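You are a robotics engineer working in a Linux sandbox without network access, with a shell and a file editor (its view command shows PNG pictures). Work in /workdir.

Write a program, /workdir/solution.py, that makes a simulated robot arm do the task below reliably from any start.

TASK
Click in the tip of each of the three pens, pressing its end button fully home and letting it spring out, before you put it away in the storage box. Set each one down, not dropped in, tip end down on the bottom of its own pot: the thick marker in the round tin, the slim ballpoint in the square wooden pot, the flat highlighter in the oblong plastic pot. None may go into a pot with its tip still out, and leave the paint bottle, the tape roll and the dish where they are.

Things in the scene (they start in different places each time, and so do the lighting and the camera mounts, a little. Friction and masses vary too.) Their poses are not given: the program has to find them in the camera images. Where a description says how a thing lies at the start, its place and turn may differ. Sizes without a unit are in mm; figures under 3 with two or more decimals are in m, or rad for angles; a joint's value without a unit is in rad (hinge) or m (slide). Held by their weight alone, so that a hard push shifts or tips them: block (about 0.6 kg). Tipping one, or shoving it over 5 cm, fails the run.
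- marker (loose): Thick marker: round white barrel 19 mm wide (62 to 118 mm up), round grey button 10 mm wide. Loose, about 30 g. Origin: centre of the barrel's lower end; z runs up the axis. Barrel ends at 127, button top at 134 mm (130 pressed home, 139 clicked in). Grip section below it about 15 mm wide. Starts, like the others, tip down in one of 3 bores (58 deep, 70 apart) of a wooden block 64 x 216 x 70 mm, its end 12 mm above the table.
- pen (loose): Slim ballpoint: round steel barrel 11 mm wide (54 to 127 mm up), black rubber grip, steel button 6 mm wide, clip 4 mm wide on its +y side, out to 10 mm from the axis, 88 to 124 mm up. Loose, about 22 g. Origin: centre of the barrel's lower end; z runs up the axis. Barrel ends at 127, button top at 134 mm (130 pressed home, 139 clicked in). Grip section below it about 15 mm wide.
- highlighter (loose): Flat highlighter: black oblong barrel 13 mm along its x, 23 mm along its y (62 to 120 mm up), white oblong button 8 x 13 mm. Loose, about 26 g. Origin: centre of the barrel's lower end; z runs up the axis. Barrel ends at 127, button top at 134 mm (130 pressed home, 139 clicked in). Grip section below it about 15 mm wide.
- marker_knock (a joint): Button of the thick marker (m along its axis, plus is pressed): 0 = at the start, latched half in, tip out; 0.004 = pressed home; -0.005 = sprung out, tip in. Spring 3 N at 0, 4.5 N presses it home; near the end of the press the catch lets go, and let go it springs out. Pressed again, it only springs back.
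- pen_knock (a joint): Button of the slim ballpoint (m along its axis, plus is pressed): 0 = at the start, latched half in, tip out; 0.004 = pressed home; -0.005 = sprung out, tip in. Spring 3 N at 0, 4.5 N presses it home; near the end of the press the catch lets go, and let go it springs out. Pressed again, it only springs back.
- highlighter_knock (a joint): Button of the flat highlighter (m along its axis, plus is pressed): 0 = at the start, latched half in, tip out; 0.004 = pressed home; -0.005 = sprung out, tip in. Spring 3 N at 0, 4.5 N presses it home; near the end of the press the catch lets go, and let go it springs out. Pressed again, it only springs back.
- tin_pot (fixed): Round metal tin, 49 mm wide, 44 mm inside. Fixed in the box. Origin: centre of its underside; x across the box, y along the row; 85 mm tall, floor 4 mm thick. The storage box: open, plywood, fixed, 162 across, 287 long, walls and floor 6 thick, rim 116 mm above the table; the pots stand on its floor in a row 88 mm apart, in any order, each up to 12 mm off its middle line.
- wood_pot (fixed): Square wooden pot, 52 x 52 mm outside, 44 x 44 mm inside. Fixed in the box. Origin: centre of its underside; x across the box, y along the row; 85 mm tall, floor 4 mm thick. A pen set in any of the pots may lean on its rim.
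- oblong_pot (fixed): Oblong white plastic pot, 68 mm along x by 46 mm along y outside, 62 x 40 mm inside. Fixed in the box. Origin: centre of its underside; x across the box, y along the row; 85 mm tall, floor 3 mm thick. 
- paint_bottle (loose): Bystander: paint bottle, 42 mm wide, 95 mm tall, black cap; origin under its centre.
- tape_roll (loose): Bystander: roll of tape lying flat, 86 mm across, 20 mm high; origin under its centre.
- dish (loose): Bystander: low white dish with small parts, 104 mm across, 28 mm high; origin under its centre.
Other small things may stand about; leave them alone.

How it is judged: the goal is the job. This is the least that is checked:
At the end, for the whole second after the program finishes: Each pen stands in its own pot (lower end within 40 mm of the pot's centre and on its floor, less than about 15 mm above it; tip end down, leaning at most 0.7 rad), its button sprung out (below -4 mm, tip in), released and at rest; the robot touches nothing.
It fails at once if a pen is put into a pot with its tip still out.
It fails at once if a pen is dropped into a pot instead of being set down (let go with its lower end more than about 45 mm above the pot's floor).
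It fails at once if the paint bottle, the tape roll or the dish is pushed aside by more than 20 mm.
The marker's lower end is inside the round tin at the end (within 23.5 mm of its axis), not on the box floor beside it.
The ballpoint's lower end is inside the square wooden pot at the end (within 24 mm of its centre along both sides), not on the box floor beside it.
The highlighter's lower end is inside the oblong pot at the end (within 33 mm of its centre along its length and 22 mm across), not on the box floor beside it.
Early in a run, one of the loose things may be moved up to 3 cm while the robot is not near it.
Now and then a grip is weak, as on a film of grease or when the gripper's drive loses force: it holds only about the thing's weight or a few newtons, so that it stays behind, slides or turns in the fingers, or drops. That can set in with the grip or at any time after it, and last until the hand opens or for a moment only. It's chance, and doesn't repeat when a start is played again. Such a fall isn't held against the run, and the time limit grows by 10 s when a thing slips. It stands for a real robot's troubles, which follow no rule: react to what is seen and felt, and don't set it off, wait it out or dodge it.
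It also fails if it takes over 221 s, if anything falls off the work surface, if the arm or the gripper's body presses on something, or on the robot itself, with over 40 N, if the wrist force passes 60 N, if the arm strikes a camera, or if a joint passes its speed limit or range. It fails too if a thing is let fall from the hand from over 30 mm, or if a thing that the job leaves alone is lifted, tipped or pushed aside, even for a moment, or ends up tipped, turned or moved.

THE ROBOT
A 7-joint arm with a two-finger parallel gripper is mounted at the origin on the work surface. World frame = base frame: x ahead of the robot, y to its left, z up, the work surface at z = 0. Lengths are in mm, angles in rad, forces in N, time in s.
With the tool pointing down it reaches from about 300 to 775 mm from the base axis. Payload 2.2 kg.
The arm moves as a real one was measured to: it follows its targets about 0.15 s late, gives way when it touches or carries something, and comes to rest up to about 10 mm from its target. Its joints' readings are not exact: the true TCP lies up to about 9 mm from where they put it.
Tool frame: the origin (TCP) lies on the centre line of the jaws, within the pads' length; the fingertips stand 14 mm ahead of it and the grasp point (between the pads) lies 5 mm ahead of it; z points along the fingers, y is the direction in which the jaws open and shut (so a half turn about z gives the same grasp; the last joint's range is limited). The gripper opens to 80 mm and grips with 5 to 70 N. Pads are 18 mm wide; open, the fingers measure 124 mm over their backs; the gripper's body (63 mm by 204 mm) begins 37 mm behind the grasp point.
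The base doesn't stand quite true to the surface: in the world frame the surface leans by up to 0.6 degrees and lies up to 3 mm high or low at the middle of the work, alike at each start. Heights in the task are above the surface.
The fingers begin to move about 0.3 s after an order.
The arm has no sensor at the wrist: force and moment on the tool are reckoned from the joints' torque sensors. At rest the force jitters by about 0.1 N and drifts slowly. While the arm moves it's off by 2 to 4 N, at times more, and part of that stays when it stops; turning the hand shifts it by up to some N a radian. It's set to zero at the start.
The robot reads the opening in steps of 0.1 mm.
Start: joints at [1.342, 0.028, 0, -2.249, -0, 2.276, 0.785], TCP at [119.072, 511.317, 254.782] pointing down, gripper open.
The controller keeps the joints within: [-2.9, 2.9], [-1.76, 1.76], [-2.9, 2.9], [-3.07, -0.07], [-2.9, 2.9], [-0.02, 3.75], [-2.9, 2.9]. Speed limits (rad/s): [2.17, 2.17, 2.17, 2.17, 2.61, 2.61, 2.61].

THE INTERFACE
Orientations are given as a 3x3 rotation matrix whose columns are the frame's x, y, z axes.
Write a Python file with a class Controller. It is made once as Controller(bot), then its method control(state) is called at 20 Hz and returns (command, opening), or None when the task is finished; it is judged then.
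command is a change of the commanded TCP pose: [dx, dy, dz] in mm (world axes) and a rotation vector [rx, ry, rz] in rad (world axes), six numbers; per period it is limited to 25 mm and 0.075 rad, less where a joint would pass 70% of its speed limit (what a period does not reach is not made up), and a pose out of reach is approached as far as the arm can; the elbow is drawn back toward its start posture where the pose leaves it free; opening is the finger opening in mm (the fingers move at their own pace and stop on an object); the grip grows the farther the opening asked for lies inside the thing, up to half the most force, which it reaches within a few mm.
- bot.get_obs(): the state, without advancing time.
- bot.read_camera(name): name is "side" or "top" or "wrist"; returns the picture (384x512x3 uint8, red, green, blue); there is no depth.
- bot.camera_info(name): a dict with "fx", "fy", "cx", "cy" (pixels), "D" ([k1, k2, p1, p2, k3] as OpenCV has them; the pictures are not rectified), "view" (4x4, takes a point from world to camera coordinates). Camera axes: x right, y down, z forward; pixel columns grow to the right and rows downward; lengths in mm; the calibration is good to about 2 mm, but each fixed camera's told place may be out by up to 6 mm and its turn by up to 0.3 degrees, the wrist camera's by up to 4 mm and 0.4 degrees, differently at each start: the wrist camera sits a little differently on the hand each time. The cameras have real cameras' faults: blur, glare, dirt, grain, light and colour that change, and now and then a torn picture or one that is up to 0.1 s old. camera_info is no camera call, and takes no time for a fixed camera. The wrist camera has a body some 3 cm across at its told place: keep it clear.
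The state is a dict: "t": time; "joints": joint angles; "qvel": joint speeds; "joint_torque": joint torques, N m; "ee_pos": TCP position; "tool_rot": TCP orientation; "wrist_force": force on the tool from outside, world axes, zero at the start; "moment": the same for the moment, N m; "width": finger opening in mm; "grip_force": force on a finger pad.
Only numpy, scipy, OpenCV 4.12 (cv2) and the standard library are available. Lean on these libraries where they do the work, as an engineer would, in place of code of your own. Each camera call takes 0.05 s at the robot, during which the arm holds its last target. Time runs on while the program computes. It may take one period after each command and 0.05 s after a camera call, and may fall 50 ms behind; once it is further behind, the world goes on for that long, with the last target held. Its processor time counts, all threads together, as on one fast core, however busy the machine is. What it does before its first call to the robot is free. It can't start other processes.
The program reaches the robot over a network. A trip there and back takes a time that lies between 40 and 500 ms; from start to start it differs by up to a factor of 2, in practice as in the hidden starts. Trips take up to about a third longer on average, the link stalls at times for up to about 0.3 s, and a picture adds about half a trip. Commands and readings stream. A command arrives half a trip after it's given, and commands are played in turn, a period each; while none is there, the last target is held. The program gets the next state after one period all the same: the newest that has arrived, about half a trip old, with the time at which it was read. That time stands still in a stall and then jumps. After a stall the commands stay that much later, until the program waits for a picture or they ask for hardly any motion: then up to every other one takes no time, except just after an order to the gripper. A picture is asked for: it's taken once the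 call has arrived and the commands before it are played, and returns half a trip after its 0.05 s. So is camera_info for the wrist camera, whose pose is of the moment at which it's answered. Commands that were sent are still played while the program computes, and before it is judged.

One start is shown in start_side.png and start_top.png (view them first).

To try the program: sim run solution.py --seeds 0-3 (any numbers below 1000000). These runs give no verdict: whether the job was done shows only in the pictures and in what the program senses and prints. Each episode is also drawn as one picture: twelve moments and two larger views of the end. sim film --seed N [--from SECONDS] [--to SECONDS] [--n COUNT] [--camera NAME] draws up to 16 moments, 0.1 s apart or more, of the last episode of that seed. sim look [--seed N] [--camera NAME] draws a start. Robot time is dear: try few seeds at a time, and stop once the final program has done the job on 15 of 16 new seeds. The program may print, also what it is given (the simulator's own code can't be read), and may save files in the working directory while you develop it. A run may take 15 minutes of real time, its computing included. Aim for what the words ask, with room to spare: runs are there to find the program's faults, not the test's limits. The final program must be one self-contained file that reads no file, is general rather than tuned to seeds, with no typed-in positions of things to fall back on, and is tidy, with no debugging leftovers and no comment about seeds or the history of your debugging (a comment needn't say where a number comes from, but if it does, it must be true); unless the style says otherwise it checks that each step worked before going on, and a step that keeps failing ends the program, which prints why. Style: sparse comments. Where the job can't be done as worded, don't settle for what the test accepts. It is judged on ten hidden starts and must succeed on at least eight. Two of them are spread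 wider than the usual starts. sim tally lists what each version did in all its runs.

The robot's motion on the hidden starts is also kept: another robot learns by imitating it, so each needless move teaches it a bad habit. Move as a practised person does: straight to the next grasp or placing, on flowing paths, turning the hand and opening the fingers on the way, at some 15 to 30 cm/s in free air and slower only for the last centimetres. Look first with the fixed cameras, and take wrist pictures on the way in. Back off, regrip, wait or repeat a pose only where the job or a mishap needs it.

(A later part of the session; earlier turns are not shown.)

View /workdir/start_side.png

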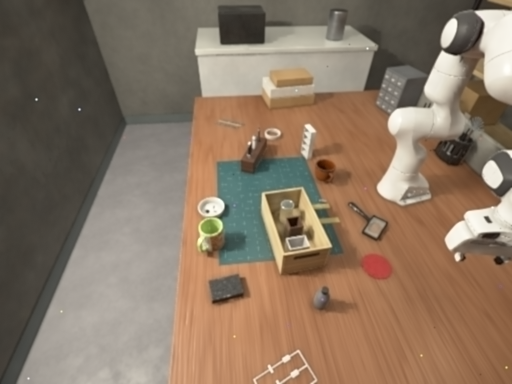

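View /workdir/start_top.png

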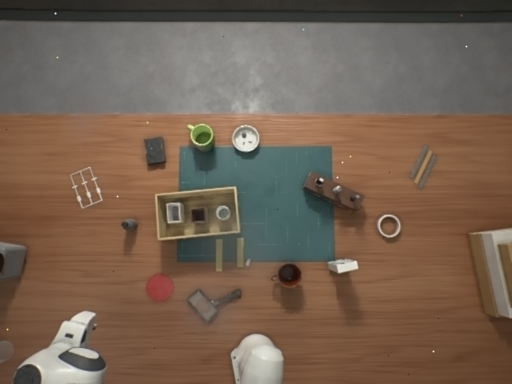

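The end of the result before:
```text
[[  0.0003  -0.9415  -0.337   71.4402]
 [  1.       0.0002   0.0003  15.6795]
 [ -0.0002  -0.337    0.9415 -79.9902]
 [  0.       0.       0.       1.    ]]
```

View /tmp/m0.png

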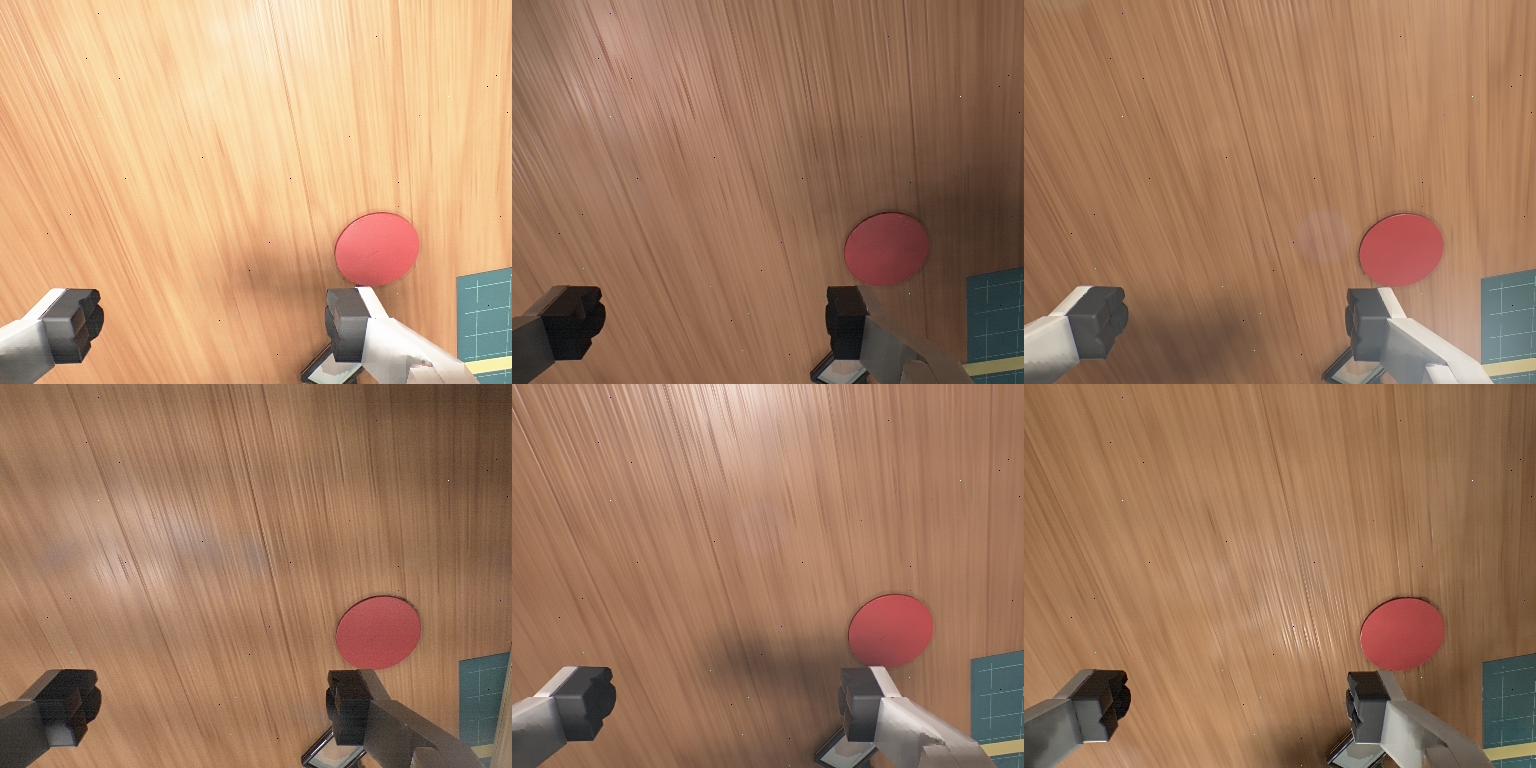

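```bash
cd /workdir; cat > vis.py <<'E'
import numpy as np, cv2
from scipy import ndimage, optimize
from scipy.spatial.transform import Rotation

def rot_z(a):
    c, s = np.cos(a), np.sin(a)
    return np.array([[c, -s, 0], [s, c, 0], [0, 0, 1.0]])

class View:
    def __init__(self, rgb, info, pose):
        self.rgb, self.info, self.pose = rgb, info, pose
        self.eye = pose[:3, 3]
        smooth = cv2.medianBlur(rgb, 3) if False else rgb
        self.log = np.log(smooth.astype(np.float32) + 12)

    def project(self, pts):
        c = (pts - self.eye) @ self.pose[:3, :3]
        z = np.maximum(c[..., 2], 1.0)
        x, y = c[..., 0] / z, c[..., 1] / z
        k1, k2, p1, p2, k3 = self.info["D"]
        r2 = np.minimum(x * x + y * y, 1.3)
        g = 1 + r2 * (k1 + r2 * (k2 + r2 * k3))
        u = x * g + 2 * p1 * x * y + p2 * (r2 + 2 * x * x)
        v = y * g + 2 * p2 * x * y + p1 * (r2 + 2 * y * y)
        return np.stack([u * self.info["fx"] + self.info["cx"], v * self.info["fy"] + self.info["cy"]], -1)

    def plane(self, centre, yaw, half, step, image=None):
        xs, ys = (np.arange(-round(h / step), round(h / step) + 1) * step for h in half)
        grid = np.stack(np.meshgrid(xs, ys, [0.0], indexing="ij"), -1)[:, :, 0] @ rot_z(yaw).T + centre
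        uv = self.project(grid).astype(np.float32)
        return cv2.remap(self.log if image is None else image, uv, None, cv2.INTER_LINEAR, borderMode=cv2.BORDER_REPLICATE), grid

def shift(a, n, axis):
    return ndimage.shift(a, [-n * (i == axis) for i in range(a.ndim)], order=0, mode="nearest") if False else np.roll(a, -n, axis)

def along(a, n, axis):
    return cv2.blur(a, (1, n) if axis == 0 else (n, 1))

def search_plane(view, centre, half, yaws, step, score):
    flat, grid = view.plane(centre, 0, half, step)
    h, w = flat.shape[:2]
    best = []
    for yaw in yaws:
        c, s = abs(np.cos(yaw)), abs(np.sin(yaw))
        size = np.array([w * c + h * s, w * s + h * c]).astype(int)
        m = cv2.getRotationMatrix2D(((w - 1) / 2, (h - 1) / 2), -np.degrees(yaw), 1)
        m[:, 2] += (size - [w, h]) / 2
        img = cv2.warpAffine(flat, m, tuple(size), borderMode=cv2.BORDER_REPLICATE)
        sc = score(img)
        _, top, _, at = cv2.minMaxLoc(sc)
        j, i = cv2.invertAffineTransform(m) @ [*at, 1]
        best.append((top, grid[0, 0] + [i * step, j * step, 0], yaw))
    return max(best, key=lambda b: b[0])

STEP = 3.0
def box_score(img):
    lum = img[..., 0] * .5 + img[..., 1] * .5
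    sides = []
    for axis, off, n in ((0, 26, 91), (1, 47, 49)):
        ridge = np.minimum(lum - shift(lum, 2, axis), lum - shift(lum, -2, axis))
        r = 0.5*ridge + 0.25*(2*lum - shift(lum, 2, axis) - shift(lum, -2, axis))
        r = along(np.clip(r, -0.1, 0.2), n, 1 - axis)
        sides += [shift(r, off, axis), shift(r, -off, axis)]
    return (sum(sides) / 4 + np.minimum.reduce(sides)) / 2

def block_score(img):
    sides = []
    for axis, off, n in ((0, 11, 69), (1, 36, 19)):
        d = along(shift(img, 1, axis) - shift(img, -1, axis), min(n, 9), 1-axis)
        e = along(np.minimum(np.sqrt((d * d) @ np.ones(3, np.float32)), 0.4), n, 1 - axis)
        sides += [shift(e, off, axis), shift(e, -off, axis)]
    red = cv2.blur(np.clip(img[..., 0] - img[..., 1], -0.2, 0.15), (69, 19))
    lum = img[..., 1]
    spot = cv2.dilate(np.clip(cv2.blur(lum, (3, 3)) - cv2.blur(lum, (11, 11)), 0, .25), np.ones((9, 9)))
    spots = (spot + shift(spot, 23, 1) + shift(spot, -23, 1)) / 3
    dark = np.clip(cv2.blur(lum, (91, 45)) - cv2.blur(lum, (69, 19)), -.2, .1)
    return (sum(sides) / 4 + np.minimum.reduce(sides)) / 2 + red + spots*.5 + dark*.5

def find_box(top):
    return search_plane(top, np.array([540, 0, 116.]), (330, 500), np.radians(np.arange(-60, 61, 2.5)), STEP, box_score)
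def find_block(top):
    return search_plane(top, np.array([540, 0, 70.]), (300, 480), np.radians(np.arange(-90, 90, 4)), STEP, block_score)
E
cat > t1.py <<'E'
from vis import *
import pickle,time
d=pickle.load(open('data/p0.pkl','rb')); info=d['top'][1]
out=[]
for s in range(24):
    im=cv2.imread(f'looks/top_{s}.png'); v=View(im[...,::-1].copy(),info,np.linalg.inv(info['view']))
    t=time.process_time(); b=find_box(v); k=find_block(v); print(s,np.round(b[0],2),b[1].round(),round(b[2],2),np.round(k[0],2),k[1].round(),round(k[2],2),round(time.process_time()-t,2))
    for (sc,p,y),h in ((b,(81,143)),(k,(32,108))):
        c=np.array([[1,1,0],[1,-1,0],[-1,-1,0],[-1,1,0]])*[*h,0]@rot_z(y).T+p
        cv2.polylines(im,[(v.project(c)*16).astype(np.int32)],True,(255,0,255),1,cv2.LINE_AA,4)
    out.append(im[100:320,100:420])
cv2.imwrite('/tmp/m0.png',np.vstack([np.hstack(out[i:i+6]) for i in range(0,24,6)]))
E
python3 t1.py
```

View /tmp/m0.png

```text
0 0.19 [517. 298. 116.] 0.13 0.51 [ 303. -183.   70.] 0.1 0.39
1 0.16 [ 623. -224.  116.] -0.04 0.44 [ 287. -173.   70.] 0.1 0.35
2 0.18 [562. 272. 116.] -0.26 0.55 [ 460. -327.   70.] -0.31 0.38
3 0.13 [ 548. -277.  116.] -0.22 0.5 [328. -37.  70.] -0.1 0.42
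4 0.11 [547. 262. 116.] -0.17 0.51 [ 733. -495.   70.] -0.24 0.42
5 0.04 [ 664. -187.  116.] -0.31 0.52 [420. 286.  70.] -0.17 0.42
6 0.09 [456. 250. 116.] -0.09 0.57 [ 728. -525.   70.] -0.31 0.42
7 0.2 [ 529. -162.  116.] 0.17 0.58 [ 724. -558.   70.] -0.38 0.41
8 0.15 [586. 184. 116.] -0.09 0.54 [ 534. -216.   70.] -0.03 0.39
9 0.12 [ 489. -139.  116.] 0.26 0.57 [582. 218.  70.] -0.03 0.41
10 0.16 [482. 200. 116.] 0.26 0.62 [ 787. -547.   70.] -0.31 0.41
11 0.05 [541. 230. 116.] -0.17 0.31 [ 795. -450.   70.] -1.5 0.41
12 0.17 [ 500. -242.  116.] -0.22 0.62 [ 784. -546.   70.] -0.31 0.41
13 0.12 [ 685. -205.  116.] -0.26 0.54 [ 703. -172.   70.] -0.24 0.38
14 0.2 [ 501. -315.  116.] 0.13 0.43 [ 472. -367.   70.] -0.03 0.38
15 0.15 [605. 254. 116.] -0.04 0.54 [ 631. -185.   70.] 0.17 0.4
16 0.1 [ 483. -290.  116.] 0.26 0.58 [ 482. -257.   70.] 0.17 0.41
17 0.2 [595. 175. 116.] 0.04 0.48 [ 216. -114.   70.] -1.5 0.4
18 0.07 [ 628. -211.  116.] 0.09 0.47 [ 223. -129.   70.] -1.5 0.41
19 0.09 [ 465. -258.  116.] 0.0 0.51 [612. 123.  70.] -0.24 0.42
20 0.04 [ 510. -357.  116.] 0.26 0.49 [ 536. -468.   70.] 0.31 0.4
21 0.2 [607. 173. 116.] -0.26 0.6 [ 610. -282.   70.] -0.24 0.43
22 0.19 [ 548. -181.  116.] 0.22 0.53 [ 759. -535.   70.] -0.31 0.4
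23 0.2 [519. 158. 116.] -0.17 0.52 [516. 208.  70.] -0.17 0.38
```

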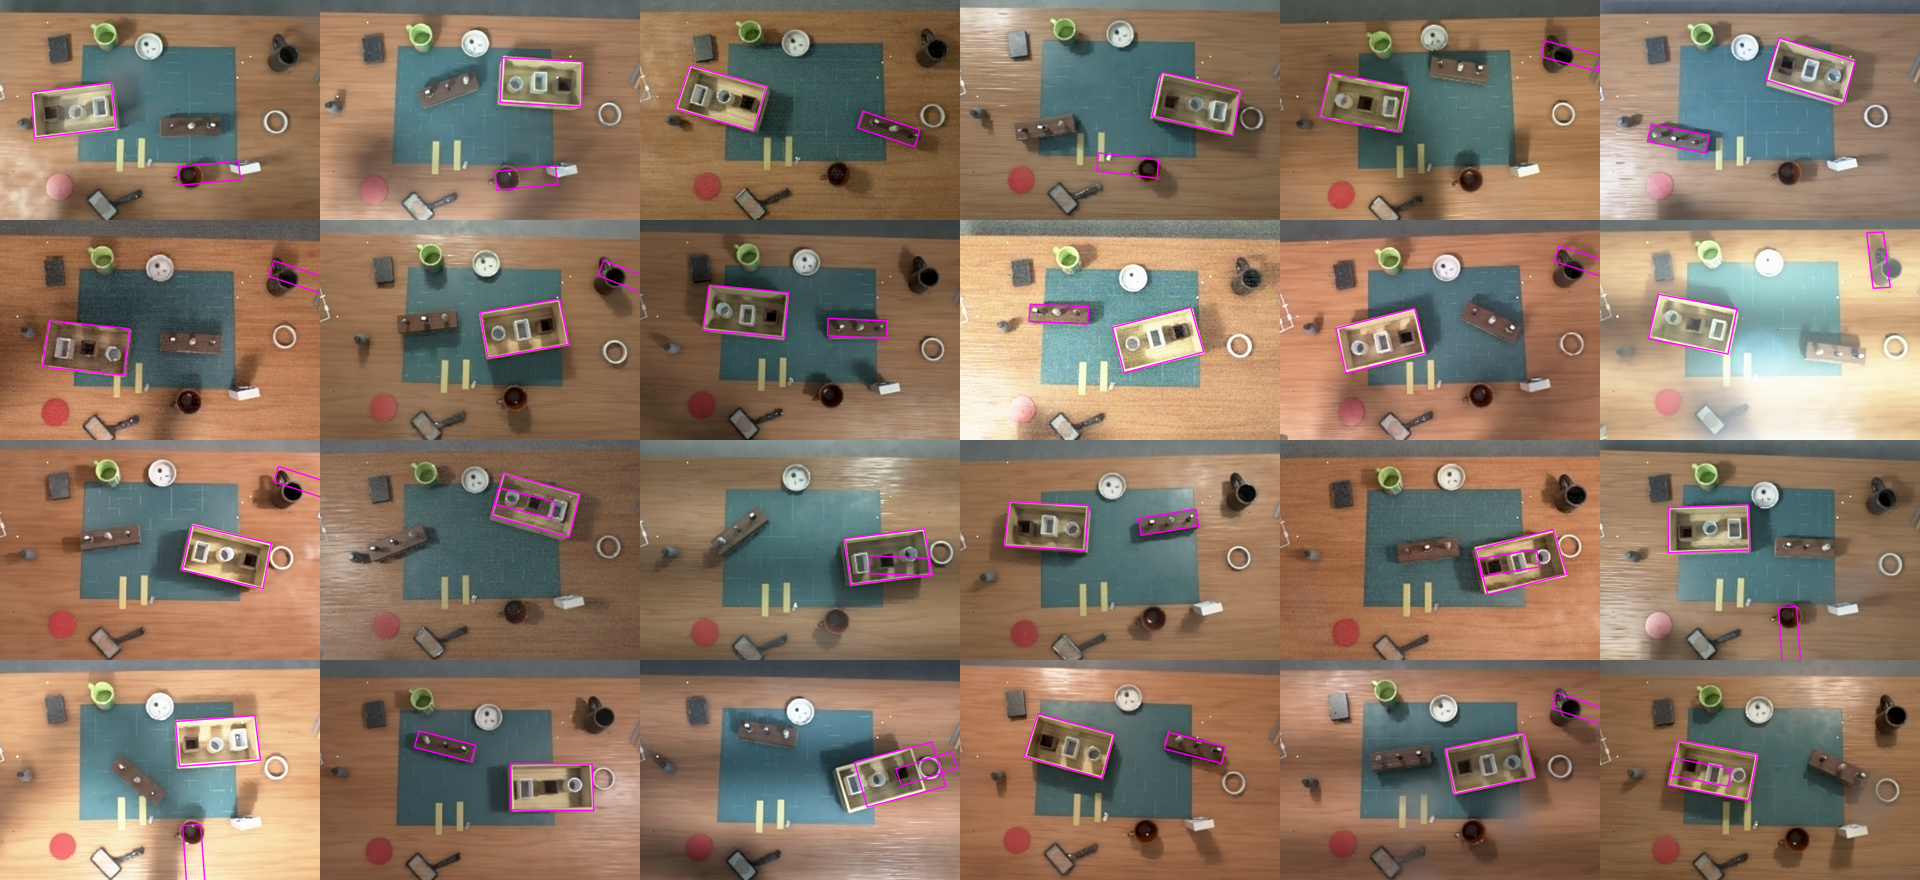

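```bash
cd /workdir; python3 - <<'E'
s=open('vis.py').read()
a=s.index('def block_score'); b=s.index('def find_box')
s=s[:a]+'''def block_score(img):
    flat = cv2.medianBlur(img, 5)
    mean = cv2.blur(flat, (67, 17))
    ones = np.ones(3, np.float32)
    spread = np.sqrt(np.maximum(cv2.blur(flat * flat, (67, 17)) - mean * mean, 0) @ ones)
    sides = []
    for axis, off, n in ((0, 11, 69), (1, 36, 19)):
        d = along(shift(img, 1, axis) - shift(img, -1, axis), 9, 1 - axis)
        e = along(np.minimum(np.sqrt((d * d) @ ones), 0.3), n, 1 - axis)
        sides += [shift(e, off, axis), shift(e, -off, axis)]
    brown = np.clip(mean[..., 0] - mean[..., 1], -0.3, 0.08)
    spot = cv2.dilate(np.clip(cv2.blur(img[..., 2] - flat[..., 2], (2, 2)), 0, 0.3), np.ones((11, 11)))
    spots = (spot + shift(spot, 23, 1) + shift(spot, -23, 1)) / 3
    return sum(sides) / 4 + 0.5 * np.minimum.reduce(sides) + brown + 0.4 * spots - 0.7 * spread

'''+s[b:]
open('vis.py','w').write(s)
E
python3 t1.py
```

View /tmp/m0.png

```text
0 0.19 [517. 298. 116.] 0.13 0.3 [837. 371.  70.] -0.03 0.48
1 0.16 [ 623. -224.  116.] -0.04 0.26 [840. 371.  70.] -0.03 0.46
2 0.18 [562. 272. 116.] -0.26 0.31 [ 402. -521.   70.] -0.24 0.49
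3 0.13 [ 548. -277.  116.] -0.22 0.33 [ 509. -553.   70.] 0.24 0.46
4 0.11 [547. 262. 116.] -0.17 0.28 [674. -75.  70.] -0.24 0.46
5 0.04 [ 664. -187.  116.] -0.31 0.33 [420. 286.  70.] -0.17 0.47
6 0.09 [456. 250. 116.] -0.09 0.33 [ 477. -118.   70.] -0.03 0.46
7 0.2 [ 529. -162.  116.] 0.17 0.36 [557. 187.  70.] 0.1 0.44
8 0.15 [586. 184. 116.] -0.09 0.37 [ 470. -557.   70.] 0.24 0.44
9 0.12 [ 489. -139.  116.] 0.26 0.32 [654. 380.  70.] -0.03 0.42
10 0.16 [482. 200. 116.] 0.26 0.33 [ 463. -552.   70.] -0.31 0.43
11 0.05 [541. 230. 116.] -0.17 0.23 [ 543. -405.   70.] 0.1 0.44
12 0.17 [ 500. -242.  116.] -0.22 0.35 [569. 180.  70.] 0.1 0.43
13 0.12 [ 685. -205.  116.] -0.26 0.33 [ 620. -232.   70.] -0.24 0.42
14 0.2 [ 501. -315.  116.] 0.13 0.29 [ 637. -409.   70.] 0.17 0.43
15 0.15 [605. 254. 116.] -0.04 0.36 [ 631. -185.   70.] 0.17 0.44
16 0.1 [ 483. -290.  116.] 0.26 0.32 [ 536. -542.   70.] -0.24 0.42
17 0.2 [595. 175. 116.] 0.04 0.31 [ 458. -548.   70.] -0.31 0.42
18 0.07 [ 628. -211.  116.] 0.09 0.28 [488.  73.  70.] -0.66 0.42
19 0.09 [ 465. -258.  116.] 0.0 0.33 [ 519. -217.   70.] 0.03 0.44
20 0.04 [ 510. -357.  116.] 0.26 0.28 [ 704. -385.   70.] 0.1 0.43
21 0.2 [607. 173. 116.] -0.26 0.33 [ 618. -278.   70.] -0.31 0.44
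22 0.19 [ 548. -181.  116.] 0.22 0.27 [564. 173.  70.] 0.1 0.46
23 0.2 [519. 158. 116.] -0.17 0.3 [ 186. -296.   70.] 1.43 0.42
```

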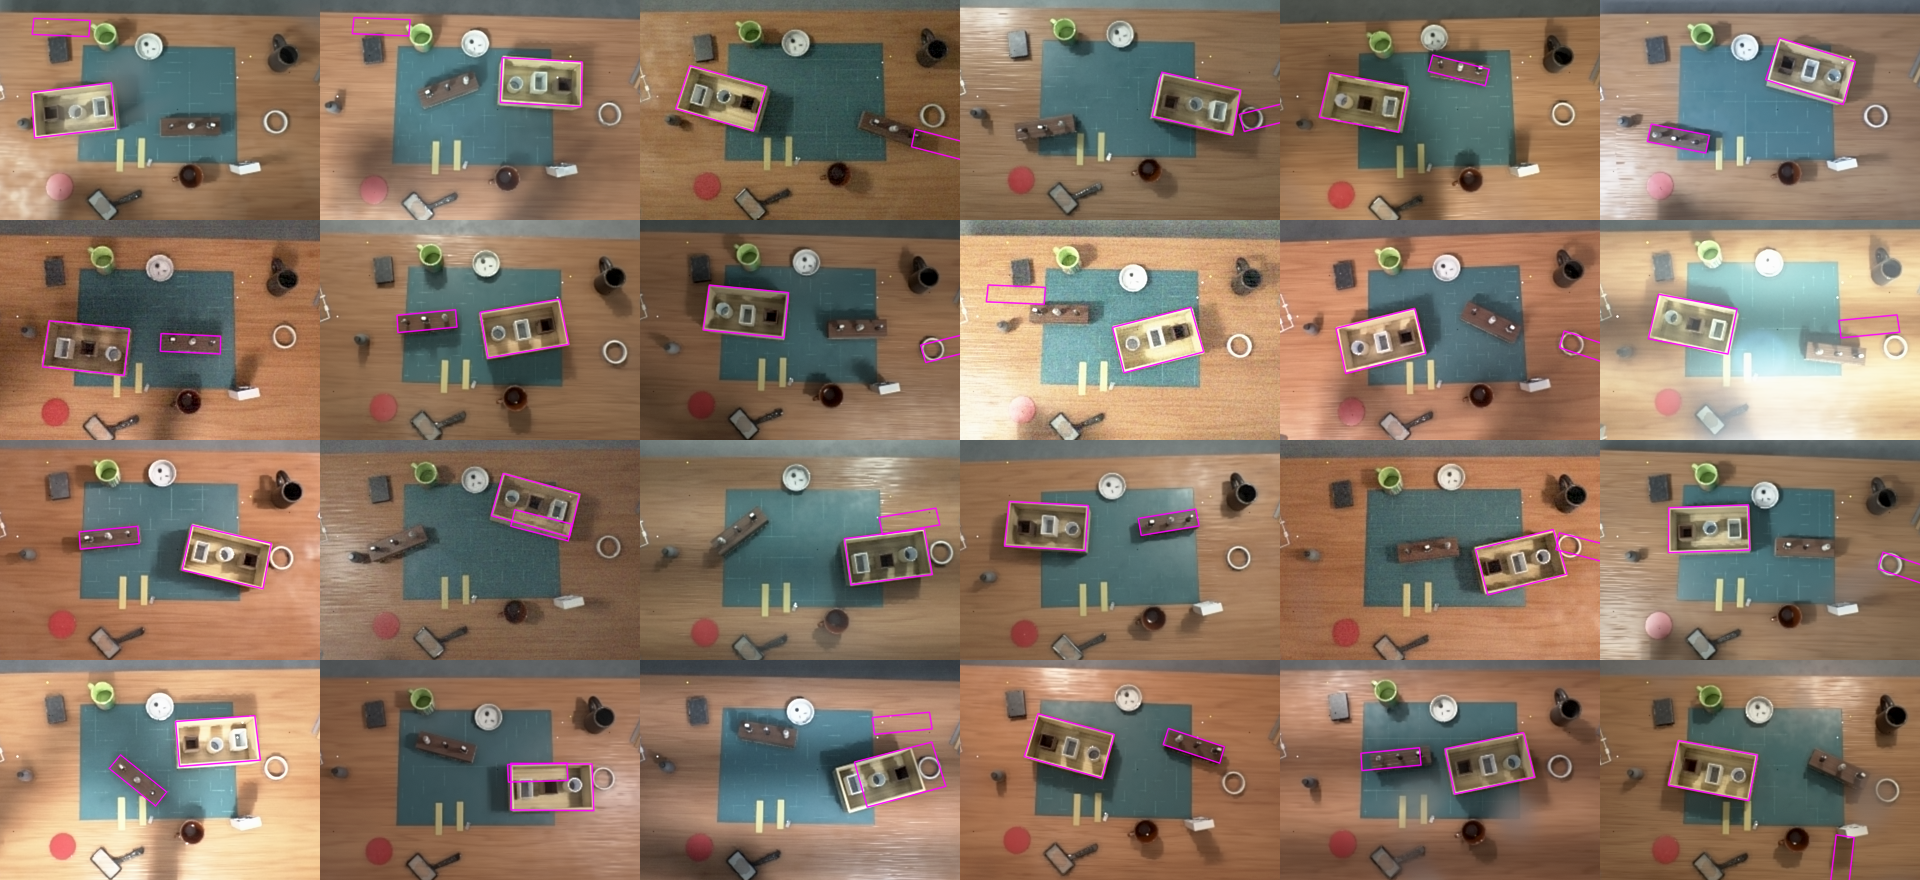

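```bash
cd /workdir; cat > t2.py <<'E'
from vis import *
import pickle
d=pickle.load(open('data/p0.pkl','rb')); info=d['top'][1]
rows=[]
for s in (0,2,3,6,9,11,13,14,18,22):
    im=cv2.imread(f'looks/top_{s}.png')[110:310,100:420,::-1]
    L=cv2.medianBlur(np.log(im.astype(np.float32)+12),3)
    wood=np.median(L[(L[...,0]-L[...,1])>0.05],0); D=L-wood
    print(s,np.exp(wood).round())
    f=[D[...,1]*120,(D[...,0]-D[...,1])*400,(D[...,1]-D[...,2])*400]
    rows.append(np.hstack([im[...,::-1]]+[cv2.applyColorMap(np.clip(x+160,0,255).astype(np.uint8),cv2.COLORMAP_TURBO) for x in f]))
cv2.imwrite('/tmp/m0.png',np.vstack(rows))
E
python3 t2.py
```

View /tmp/m0.png

```text
0 [163. 129.  99.]
2 [141. 110.  76.]
3 [146. 120.  94.]
6 [173. 122.  89.]
9 [232. 186. 142.]
11 [229. 197. 162.]
13 [135. 108.  86.]
14 [150. 125.  99.]
18 [241. 192. 149.]
22 [149. 112.  88.]
```

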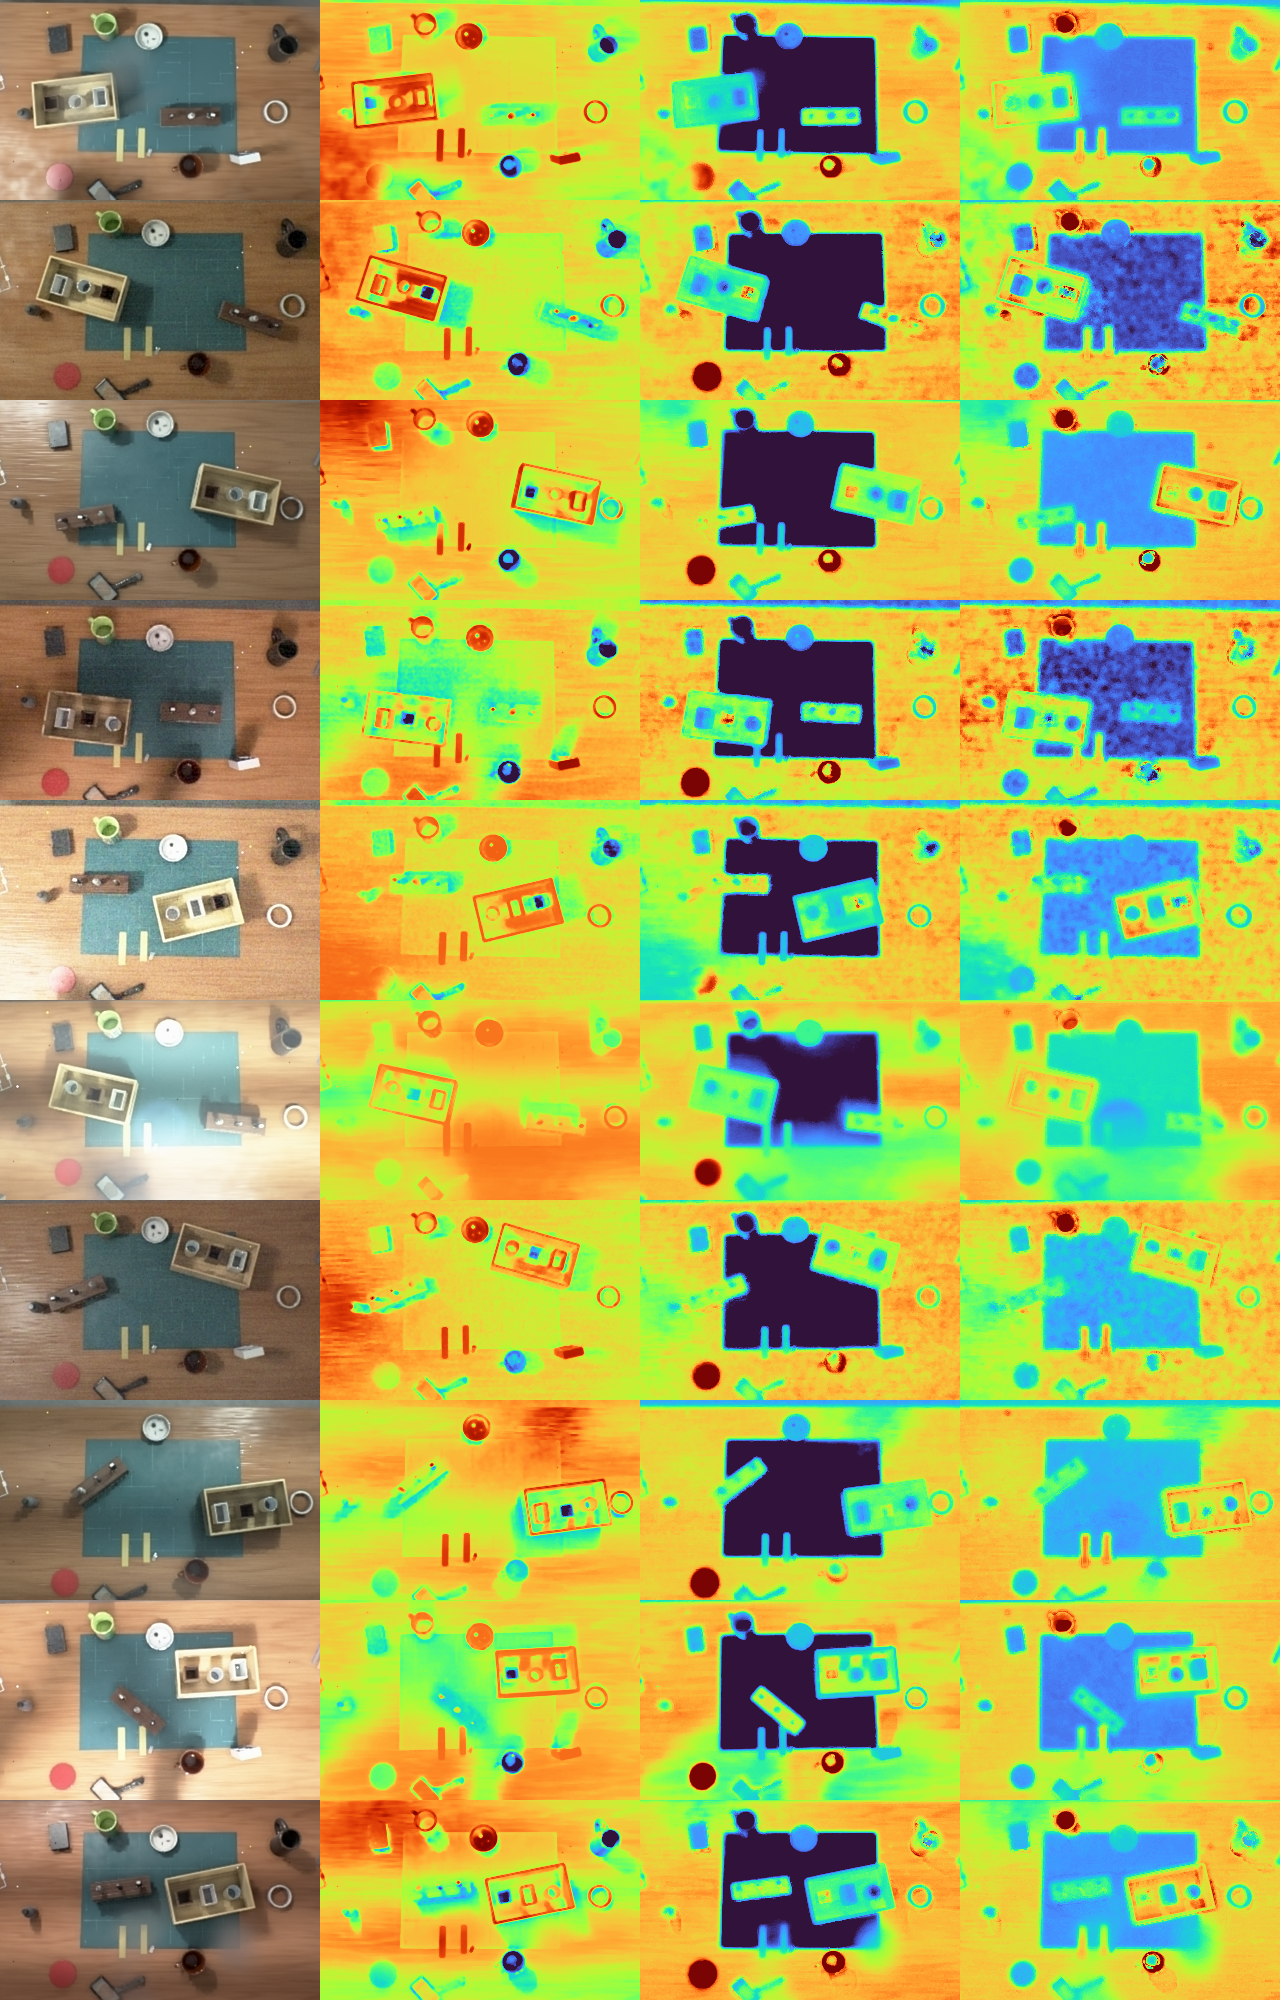

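```bash
cd /workdir; python3 - <<'E'
s=open('vis.py').read()
a=s.index('def block_score'); b=s.index('def find_box')
s=s[:a]+'''def block_likeness(view):
    L = cv2.medianBlur(view.log, 3)
    mid = L[60:-60, 60:-60]
    d = L - np.median(mid[mid[..., 0] - mid[..., 1] > 0.05], 0)
    red, yellow = d[..., 0] - d[..., 1], d[..., 1] - d[..., 2]
    ramp = lambda a, lo, hi: np.clip((a - lo) / (hi - lo), 0, 1)
    return ramp(red, -0.25, -0.12) * ramp(red, 0.25, 0.12) * ramp(yellow, -0.03, -0.11) * ramp(d[..., 1], 0.05, -0.2)

def block_score(img):
    like = np.ascontiguousarray(img[..., 3])
    inner, outer = cv2.blur(like, (71, 21)), cv2.blur(like, (85, 35))
    ring = (outer * 85 * 35 - inner * 71 * 21) / (85 * 35 - 71 * 21)
    sides = []
    for axis, off, n in ((0, 11, 69), (1, 36, 19)):
        d = along(shift(img, 1, axis) - shift(img, -1, axis), 9, 1 - axis)
        e = along(np.minimum(np.sqrt((d * d) @ np.float32([1, 1, 1, 0])), 0.3), n, 1 - axis)
        sides += [shift(e, off, axis), shift(e, -off, axis)]
    return inner - 0.7 * ring + sum(sides) / 4 + np.minimum.reduce(sides)

'''+s[b:]
s=s.replace("step, score):\n    flat, grid = view.plane(centre, 0, half, step)","step, score, image=None):\n    flat, grid = view.plane(centre, 0, half, step, image)")
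s=s.replace("STEP, block_score)","STEP, block_score, np.dstack([top.log, block_likeness(top)]))")
open('vis.py','w').write(s)
E
python3 t1.py
```

View /tmp/m0.png

```text
0 0.19 [517. 298. 116.] 0.13 1.12 [ 468. -120.   70.] 0.03 0.4
1 0.16 [ 623. -224.  116.] -0.04 0.81 [601. 110.  70.] 0.38 0.43
2 0.18 [562. 272. 116.] -0.26 1.2 [ 460. -327.   70.] -0.31 0.39
3 0.13 [ 548. -277.  116.] -0.22 1.1 [457. 263.  70.] 0.17 0.38
4 0.11 [547. 262. 116.] -0.17 1.06 [673. -75.  70.] -0.17 0.39
5 0.04 [ 664. -187.  116.] -0.31 1.17 [420. 286.  70.] -0.17 0.4
6 0.09 [456. 250. 116.] -0.09 1.16 [ 480. -118.   70.] -0.03 0.4
7 0.2 [ 529. -162.  116.] 0.17 1.17 [551. 187.  70.] 0.1 0.41
8 0.15 [586. 184. 116.] -0.09 1.19 [ 534. -216.   70.] 0.03 0.36
9 0.12 [ 489. -139.  116.] 0.26 1.22 [582. 218.  70.] -0.03 0.36
10 0.16 [482. 200. 116.] 0.26 1.17 [ 556. -193.   70.] -0.45 0.36
11 0.05 [541. 230. 116.] -0.17 0.71 [ 807. -450.   70.] -1.57 0.36
12 0.17 [ 500. -242.  116.] -0.22 1.16 [569. 180.  70.] 0.1 0.35
13 0.12 [ 685. -205.  116.] -0.26 0.74 [144.  45.  70.] -1.36 0.36
14 0.2 [ 501. -315.  116.] 0.13 0.88 [ 219. -125.   70.] 1.36 0.36
15 0.15 [605. 254. 116.] -0.04 1.04 [ 628. -186.   70.] 0.17 0.36
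16 0.1 [ 483. -290.  116.] 0.26 1.23 [524.  37.  70.] 0.17 0.36
17 0.2 [595. 175. 116.] 0.04 0.86 [ 536. -168.   70.] -0.03 0.33
18 0.07 [ 628. -211.  116.] 0.09 1.14 [488.  73.  70.] -0.66 0.39
19 0.09 [ 465. -258.  116.] 0.0 1.23 [612. 120.  70.] -0.24 0.38
20 0.04 [ 510. -357.  116.] 0.26 1.07 [658. 116.  70.] -0.17 0.4
21 0.2 [607. 173. 116.] -0.26 1.04 [ 618. -278.   70.] -0.31 0.41
22 0.19 [ 548. -181.  116.] 0.22 1.14 [568. 137.  70.] 0.1 0.4
23 0.2 [519. 158. 116.] -0.17 1.04 [ 537. -285.   70.] -0.38 0.39
```

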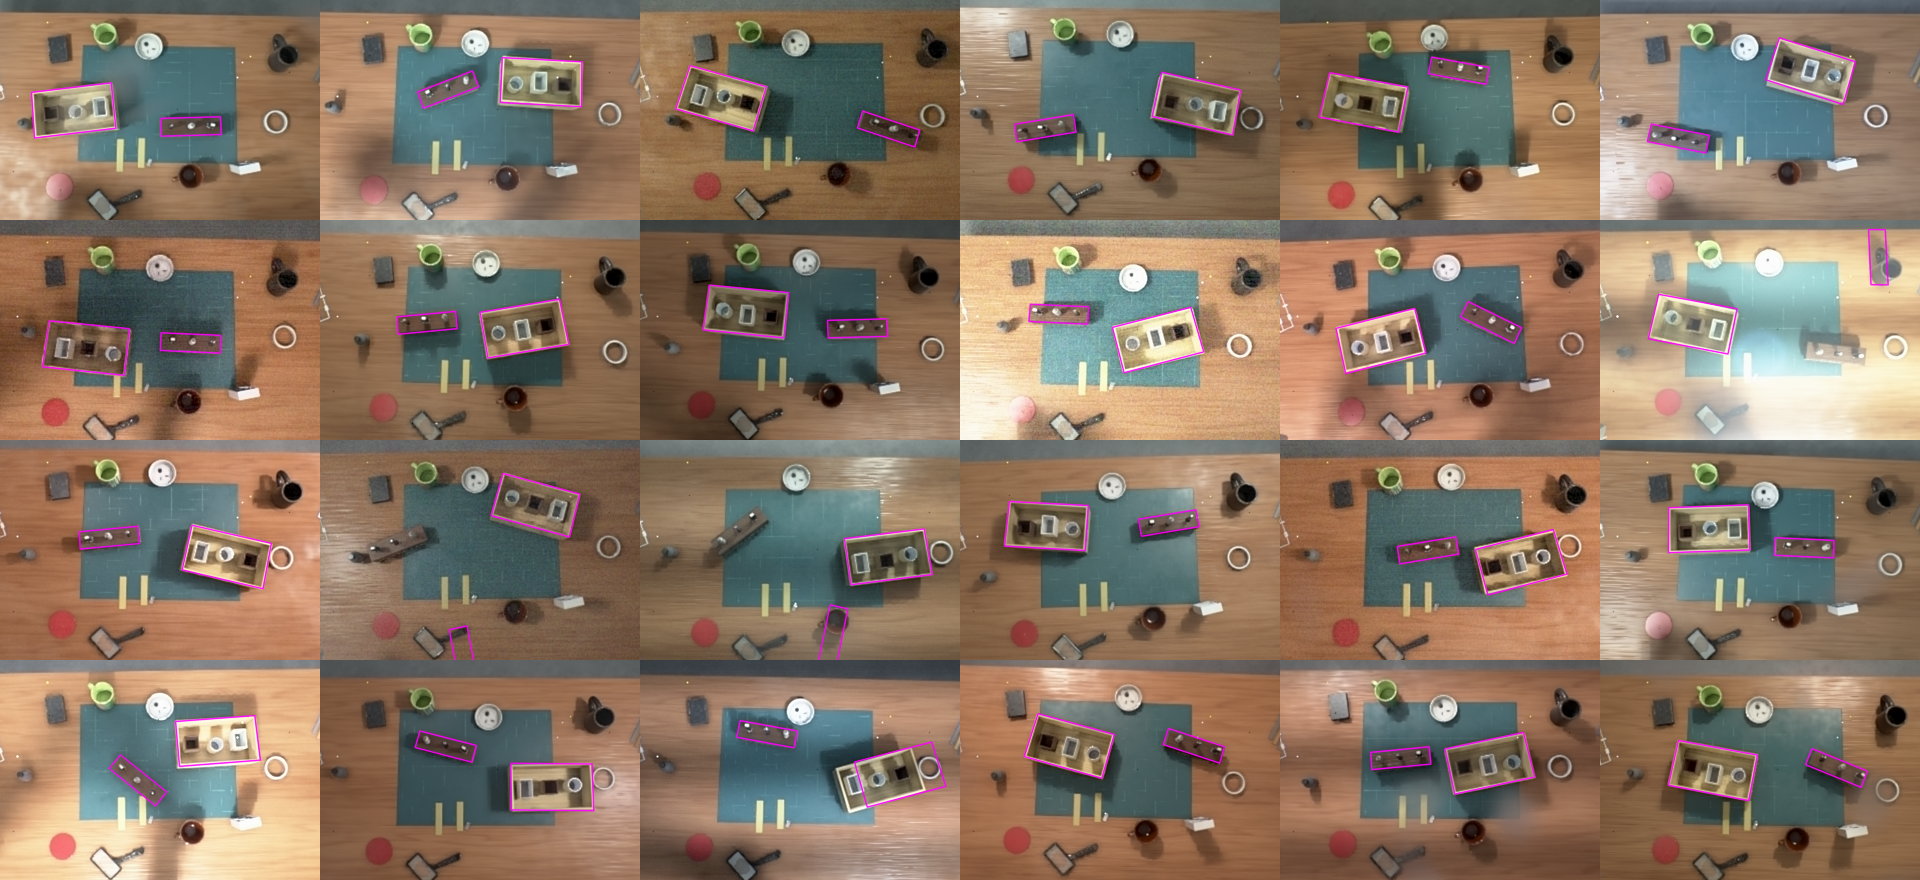

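```bash
cd /workdir; cat vis.py > ex1.py; cat >> ex1.py <<'E'
import pickle, os
def down(yaw): return rot_z(yaw) @ np.diag([1.,-1,-1])
class Controller:
    def __init__(s, bot):
        s.bot=bot; s.log=[]; s.pics=[]; s.open=80; s.gen=s.run()
    def control(s, st):
        s.st=st; s.log.append((st, getattr(s,'p',None)))
        return next(s.gen,None)
    def move(s,p,R,v=220):
        p0,R0=s.p.copy(),s.R.copy(); rv=Rotation.from_matrix(R@R0.T).as_rotvec()
        n=int(max(np.linalg.norm(p-p0)/v*1.5, np.linalg.norm(rv)/0.7,0.5)*20)
        f0=0
        for i in range(1,n+1):
            u=i/n; f=u*u*(3-2*u); d=f-f0; f0=f
            s.p=s.p+d*(p-p0)
            yield np.r_[d*(p-p0),d*rv], s.open
        s.R=R
    def hold(s,n):
        for _ in range(n): yield np.zeros(6), s.open
    def pic(s,tag):
        im=s.bot.read_camera('wrist'); o=s.bot.get_obs()
        s.pics.append((tag,im,o))
        print(tag,round(o['t'],2),(o['ee_pos']-s.p).round(1),Rotation.from_matrix(o['tool_rot']@s.R.T).as_rotvec().round(4),o['wrist_force'].round(1),o['width'])
    def run(s):
        b=s.bot; s.p=s.st['ee_pos'].copy(); s.R=s.st['tool_rot'].copy()
        D={n:(b.read_camera(n),b.camera_info(n)) for n in ('top','side','wrist')}; D['obs']=b.get_obs()
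        top=View(*D['top'],np.linalg.inv(D['top'][1]['view']))
        _,bx,by=find_box(top); _,k,ky=find_block(top); print(bx,by,k,ky)
        D['box']=bx,by; D['block']=k,ky
        s.open=0
        for tag,c,y,off,z in (('a',k,ky,(0,0),250),('b',k,ky,(0,0),185),('c',k,ky+np.pi/2,(0,0),185),('d',k,ky+np.pi/2,(-70,0),185),('e',bx,by+np.pi/2,(0,0),250),('f',bx,by,(0,0),250)):
            p=c+rot_z(y)@[*off,0]; p[2]=z
            yield from s.move(p,down(y)); yield from s.hold(10); s.pic(tag)
        D['pics']=s.pics; D['log']=s.log
        pickle.dump(D,open('data/e%d.pkl'%len(os.listdir('data')),'wb'))
E
sim run ex1.py --seeds 2-3; ls data pics | head -20
python3 -c "
import cv2,numpy as np,pickle
ims=[];np.set_printoptions(precision=4,suppress=True)
for f in ('e1','e2'):
  d=pickle.load(open(f'data/{f}.pkl','rb')); ims+=[p[1][...,::-1] for p in d['pics']]
  o=d['obs'];T=np.eye(4);T[:3,:3]=o['tool_rot'];T[:3,3]=o['ee_pos']
  print(np.linalg.inv(T)@np.linalg.inv(d['wrist'][1]['view']), d['top'][1], np.linalg.inv(d['top'][1]['view']))
cv2.imwrite('/tmp/m0.png',np.vstack([np.hstack(ims[i:i+3]) for i in range(0,12,3)]))
"
```

View /tmp/m0.png

```text
seed 2: ran (29.17 s, 0.43 s of it while the program computed)
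  peaks (forces smoothed over 0.04 s; joint_speed as a share of its limit): {'wrist_N': 1.82, 'joint_speed': 0.4}
  printed:
    [558.42145272 294.77644085 116.        ] -0.2617993877991494 [ 448.86551966 -304.75359964   70.        ] -0.3141592653589793
    a 10.59 [-1.5  2.  -0.6] [-0.0199 -0.0108 -0.0036] [-1.8 -1.2 -0.9] 0.432
    b 12.45 [-2.1  2.4 -3.1] [-0.0007  0.0221 -0.0098] [-0.8 -1.1 -0.1] 0.432
    c 15.98 [ 0.3  4.  -3.8] [ 0.0188  0.01   -0.0212] [-0.7  0.1  1.1] 0.432
    d 17.92 [-2.1  3.8  0.7] [-0.0004 -0.0077 -0.0167] [-0.4 -0.8 -0.7] 0.432
    e 24.03 [-1.6 -0.6 -0.2] [ 0.0134 -0.0152  0.0084] [-0.7 -0.5  1.3] 0.432
    f 27.62 [-0.3 -1.8 -1.6] [-0.003  -0.0189  0.0159] [-1.9 -1.5  0.2] 0.432
seed 3: ran (21.41 s, 0.42 s of it while the program computed)
  peaks (forces smoothed over 0.04 s; joint_speed as a share of its limit): {'wrist_N': 1.73, 'joint_speed': 0.41}
  printed:
    [ 529.89490982 -288.14299775  116.        ] -0.2181661564992912 [435.93906104 261.9089937   70.        ] 0.17453292519943295
    a 5.85 [-4.5 -2.8  0.8] [-0.0064  0.004   0.0139] [ 1.1 -1.4 -1.1] 0.432
    b 7.42 [-1.3 -1.7 -2.9] [-0.0225  0.0074  0.0044] [-0.7 -2.6 -1.5] 0.432
    c 10.68 [-2.   0.3 -3.1] [-0.0086  0.0158 -0.0172] [-1.  -1.4 -1.8] 0.432
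    d 12.26 [ 1.4  0.6 -2.8] [-0.0105  0.0213 -0.0162] [ 0.2 -0.1 -2.2] 0.432
    e 16.66 [-1.5  2.4 -0.3] [-0.014  -0.0136 -0.0093] [-1.6 -0.5 -1.3] 0.432
    f 19.96 [-1.1  2.7 -0.9] [-0.0059 -0.0168  0.0111] [ 0.2 -0.9 -0.3] 0.432
seed 2 drawn, picture: /workdir/pics/film_3_2.png
seed 3 drawn, picture: /workdir/pics/film_3_3.png
2 run
data:
e1.pkl
e2.pkl
p0.pkl

pics:
film_3_2.png
film_3_3.png
look_1.png
look_10.png
look_11.png
look_12.png
look_13.png
look_14.png
look_15.png
look_16.png
look_17.png
look_18.png
look_19.png
look_2.png
[[  0.0002  -0.9415  -0.337   71.4386]
 [  1.       0.0002   0.0003  15.6893]
 [ -0.0002  -0.337    0.9415 -79.9916]
 [  0.       0.       0.       1.    ]] {'fx': 351.8186666666667, 'fy': 351.8186666666667, 'cx': 255.5, 'cy': 191.5, 'D': array([-0.05,  0.06,  0.  ,  0.  ,  0.  ]), 'view': array([[   0.0149,   -0.9998,   -0.0114,   -6.118 ],
       [  -0.9927,   -0.0134,   -0.1195,  577.7925],
       [   0.1193,    0.0131,   -0.9928, 1298.9051],
       [   0.    ,    0.    ,    0.    ,    1.    ]])} [[   0.0149   -0.9927    0.1193  418.7663]
 [  -0.9998   -0.0134    0.0131  -15.4261]
 [  -0.0114   -0.1195   -0.9928 1358.4671]
 [   0.        0.        0.        1.    ]]
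[[  0.0002  -0.9415  -0.3369  71.4474]
 [  1.       0.0001   0.0003  15.6953]
 [ -0.0002  -0.3369   0.9415 -80.0118]
 [  0.       0.       0.       1.    ]] {'fx': 351.8186666666667, 'fy': 351.8186666666667, 'cx': 255.5, 'cy': 191.5, 'D': array([-0.05,  0.06,  0.  ,  0.  ,  0.  ]), 'view': array([[   0.0025,   -0.9994,   -0.0353,   34.1345],
       [  -0.9881,    0.003 ,   -0.154 ,  589.5228],
       [   0.154 ,    0.0352,   -0.9874, 1249.1406],
       [   0.    ,    0.    ,    0.    ,    1.    ]])} [[   0.0025   -0.9881    0.154   390.0268]
 [  -0.9994    0.003     0.0352  -11.6373]
 [  -0.0353   -0.154    -0.9874 1325.4426]
 [   0.        0.        0.        1.    ]]
```

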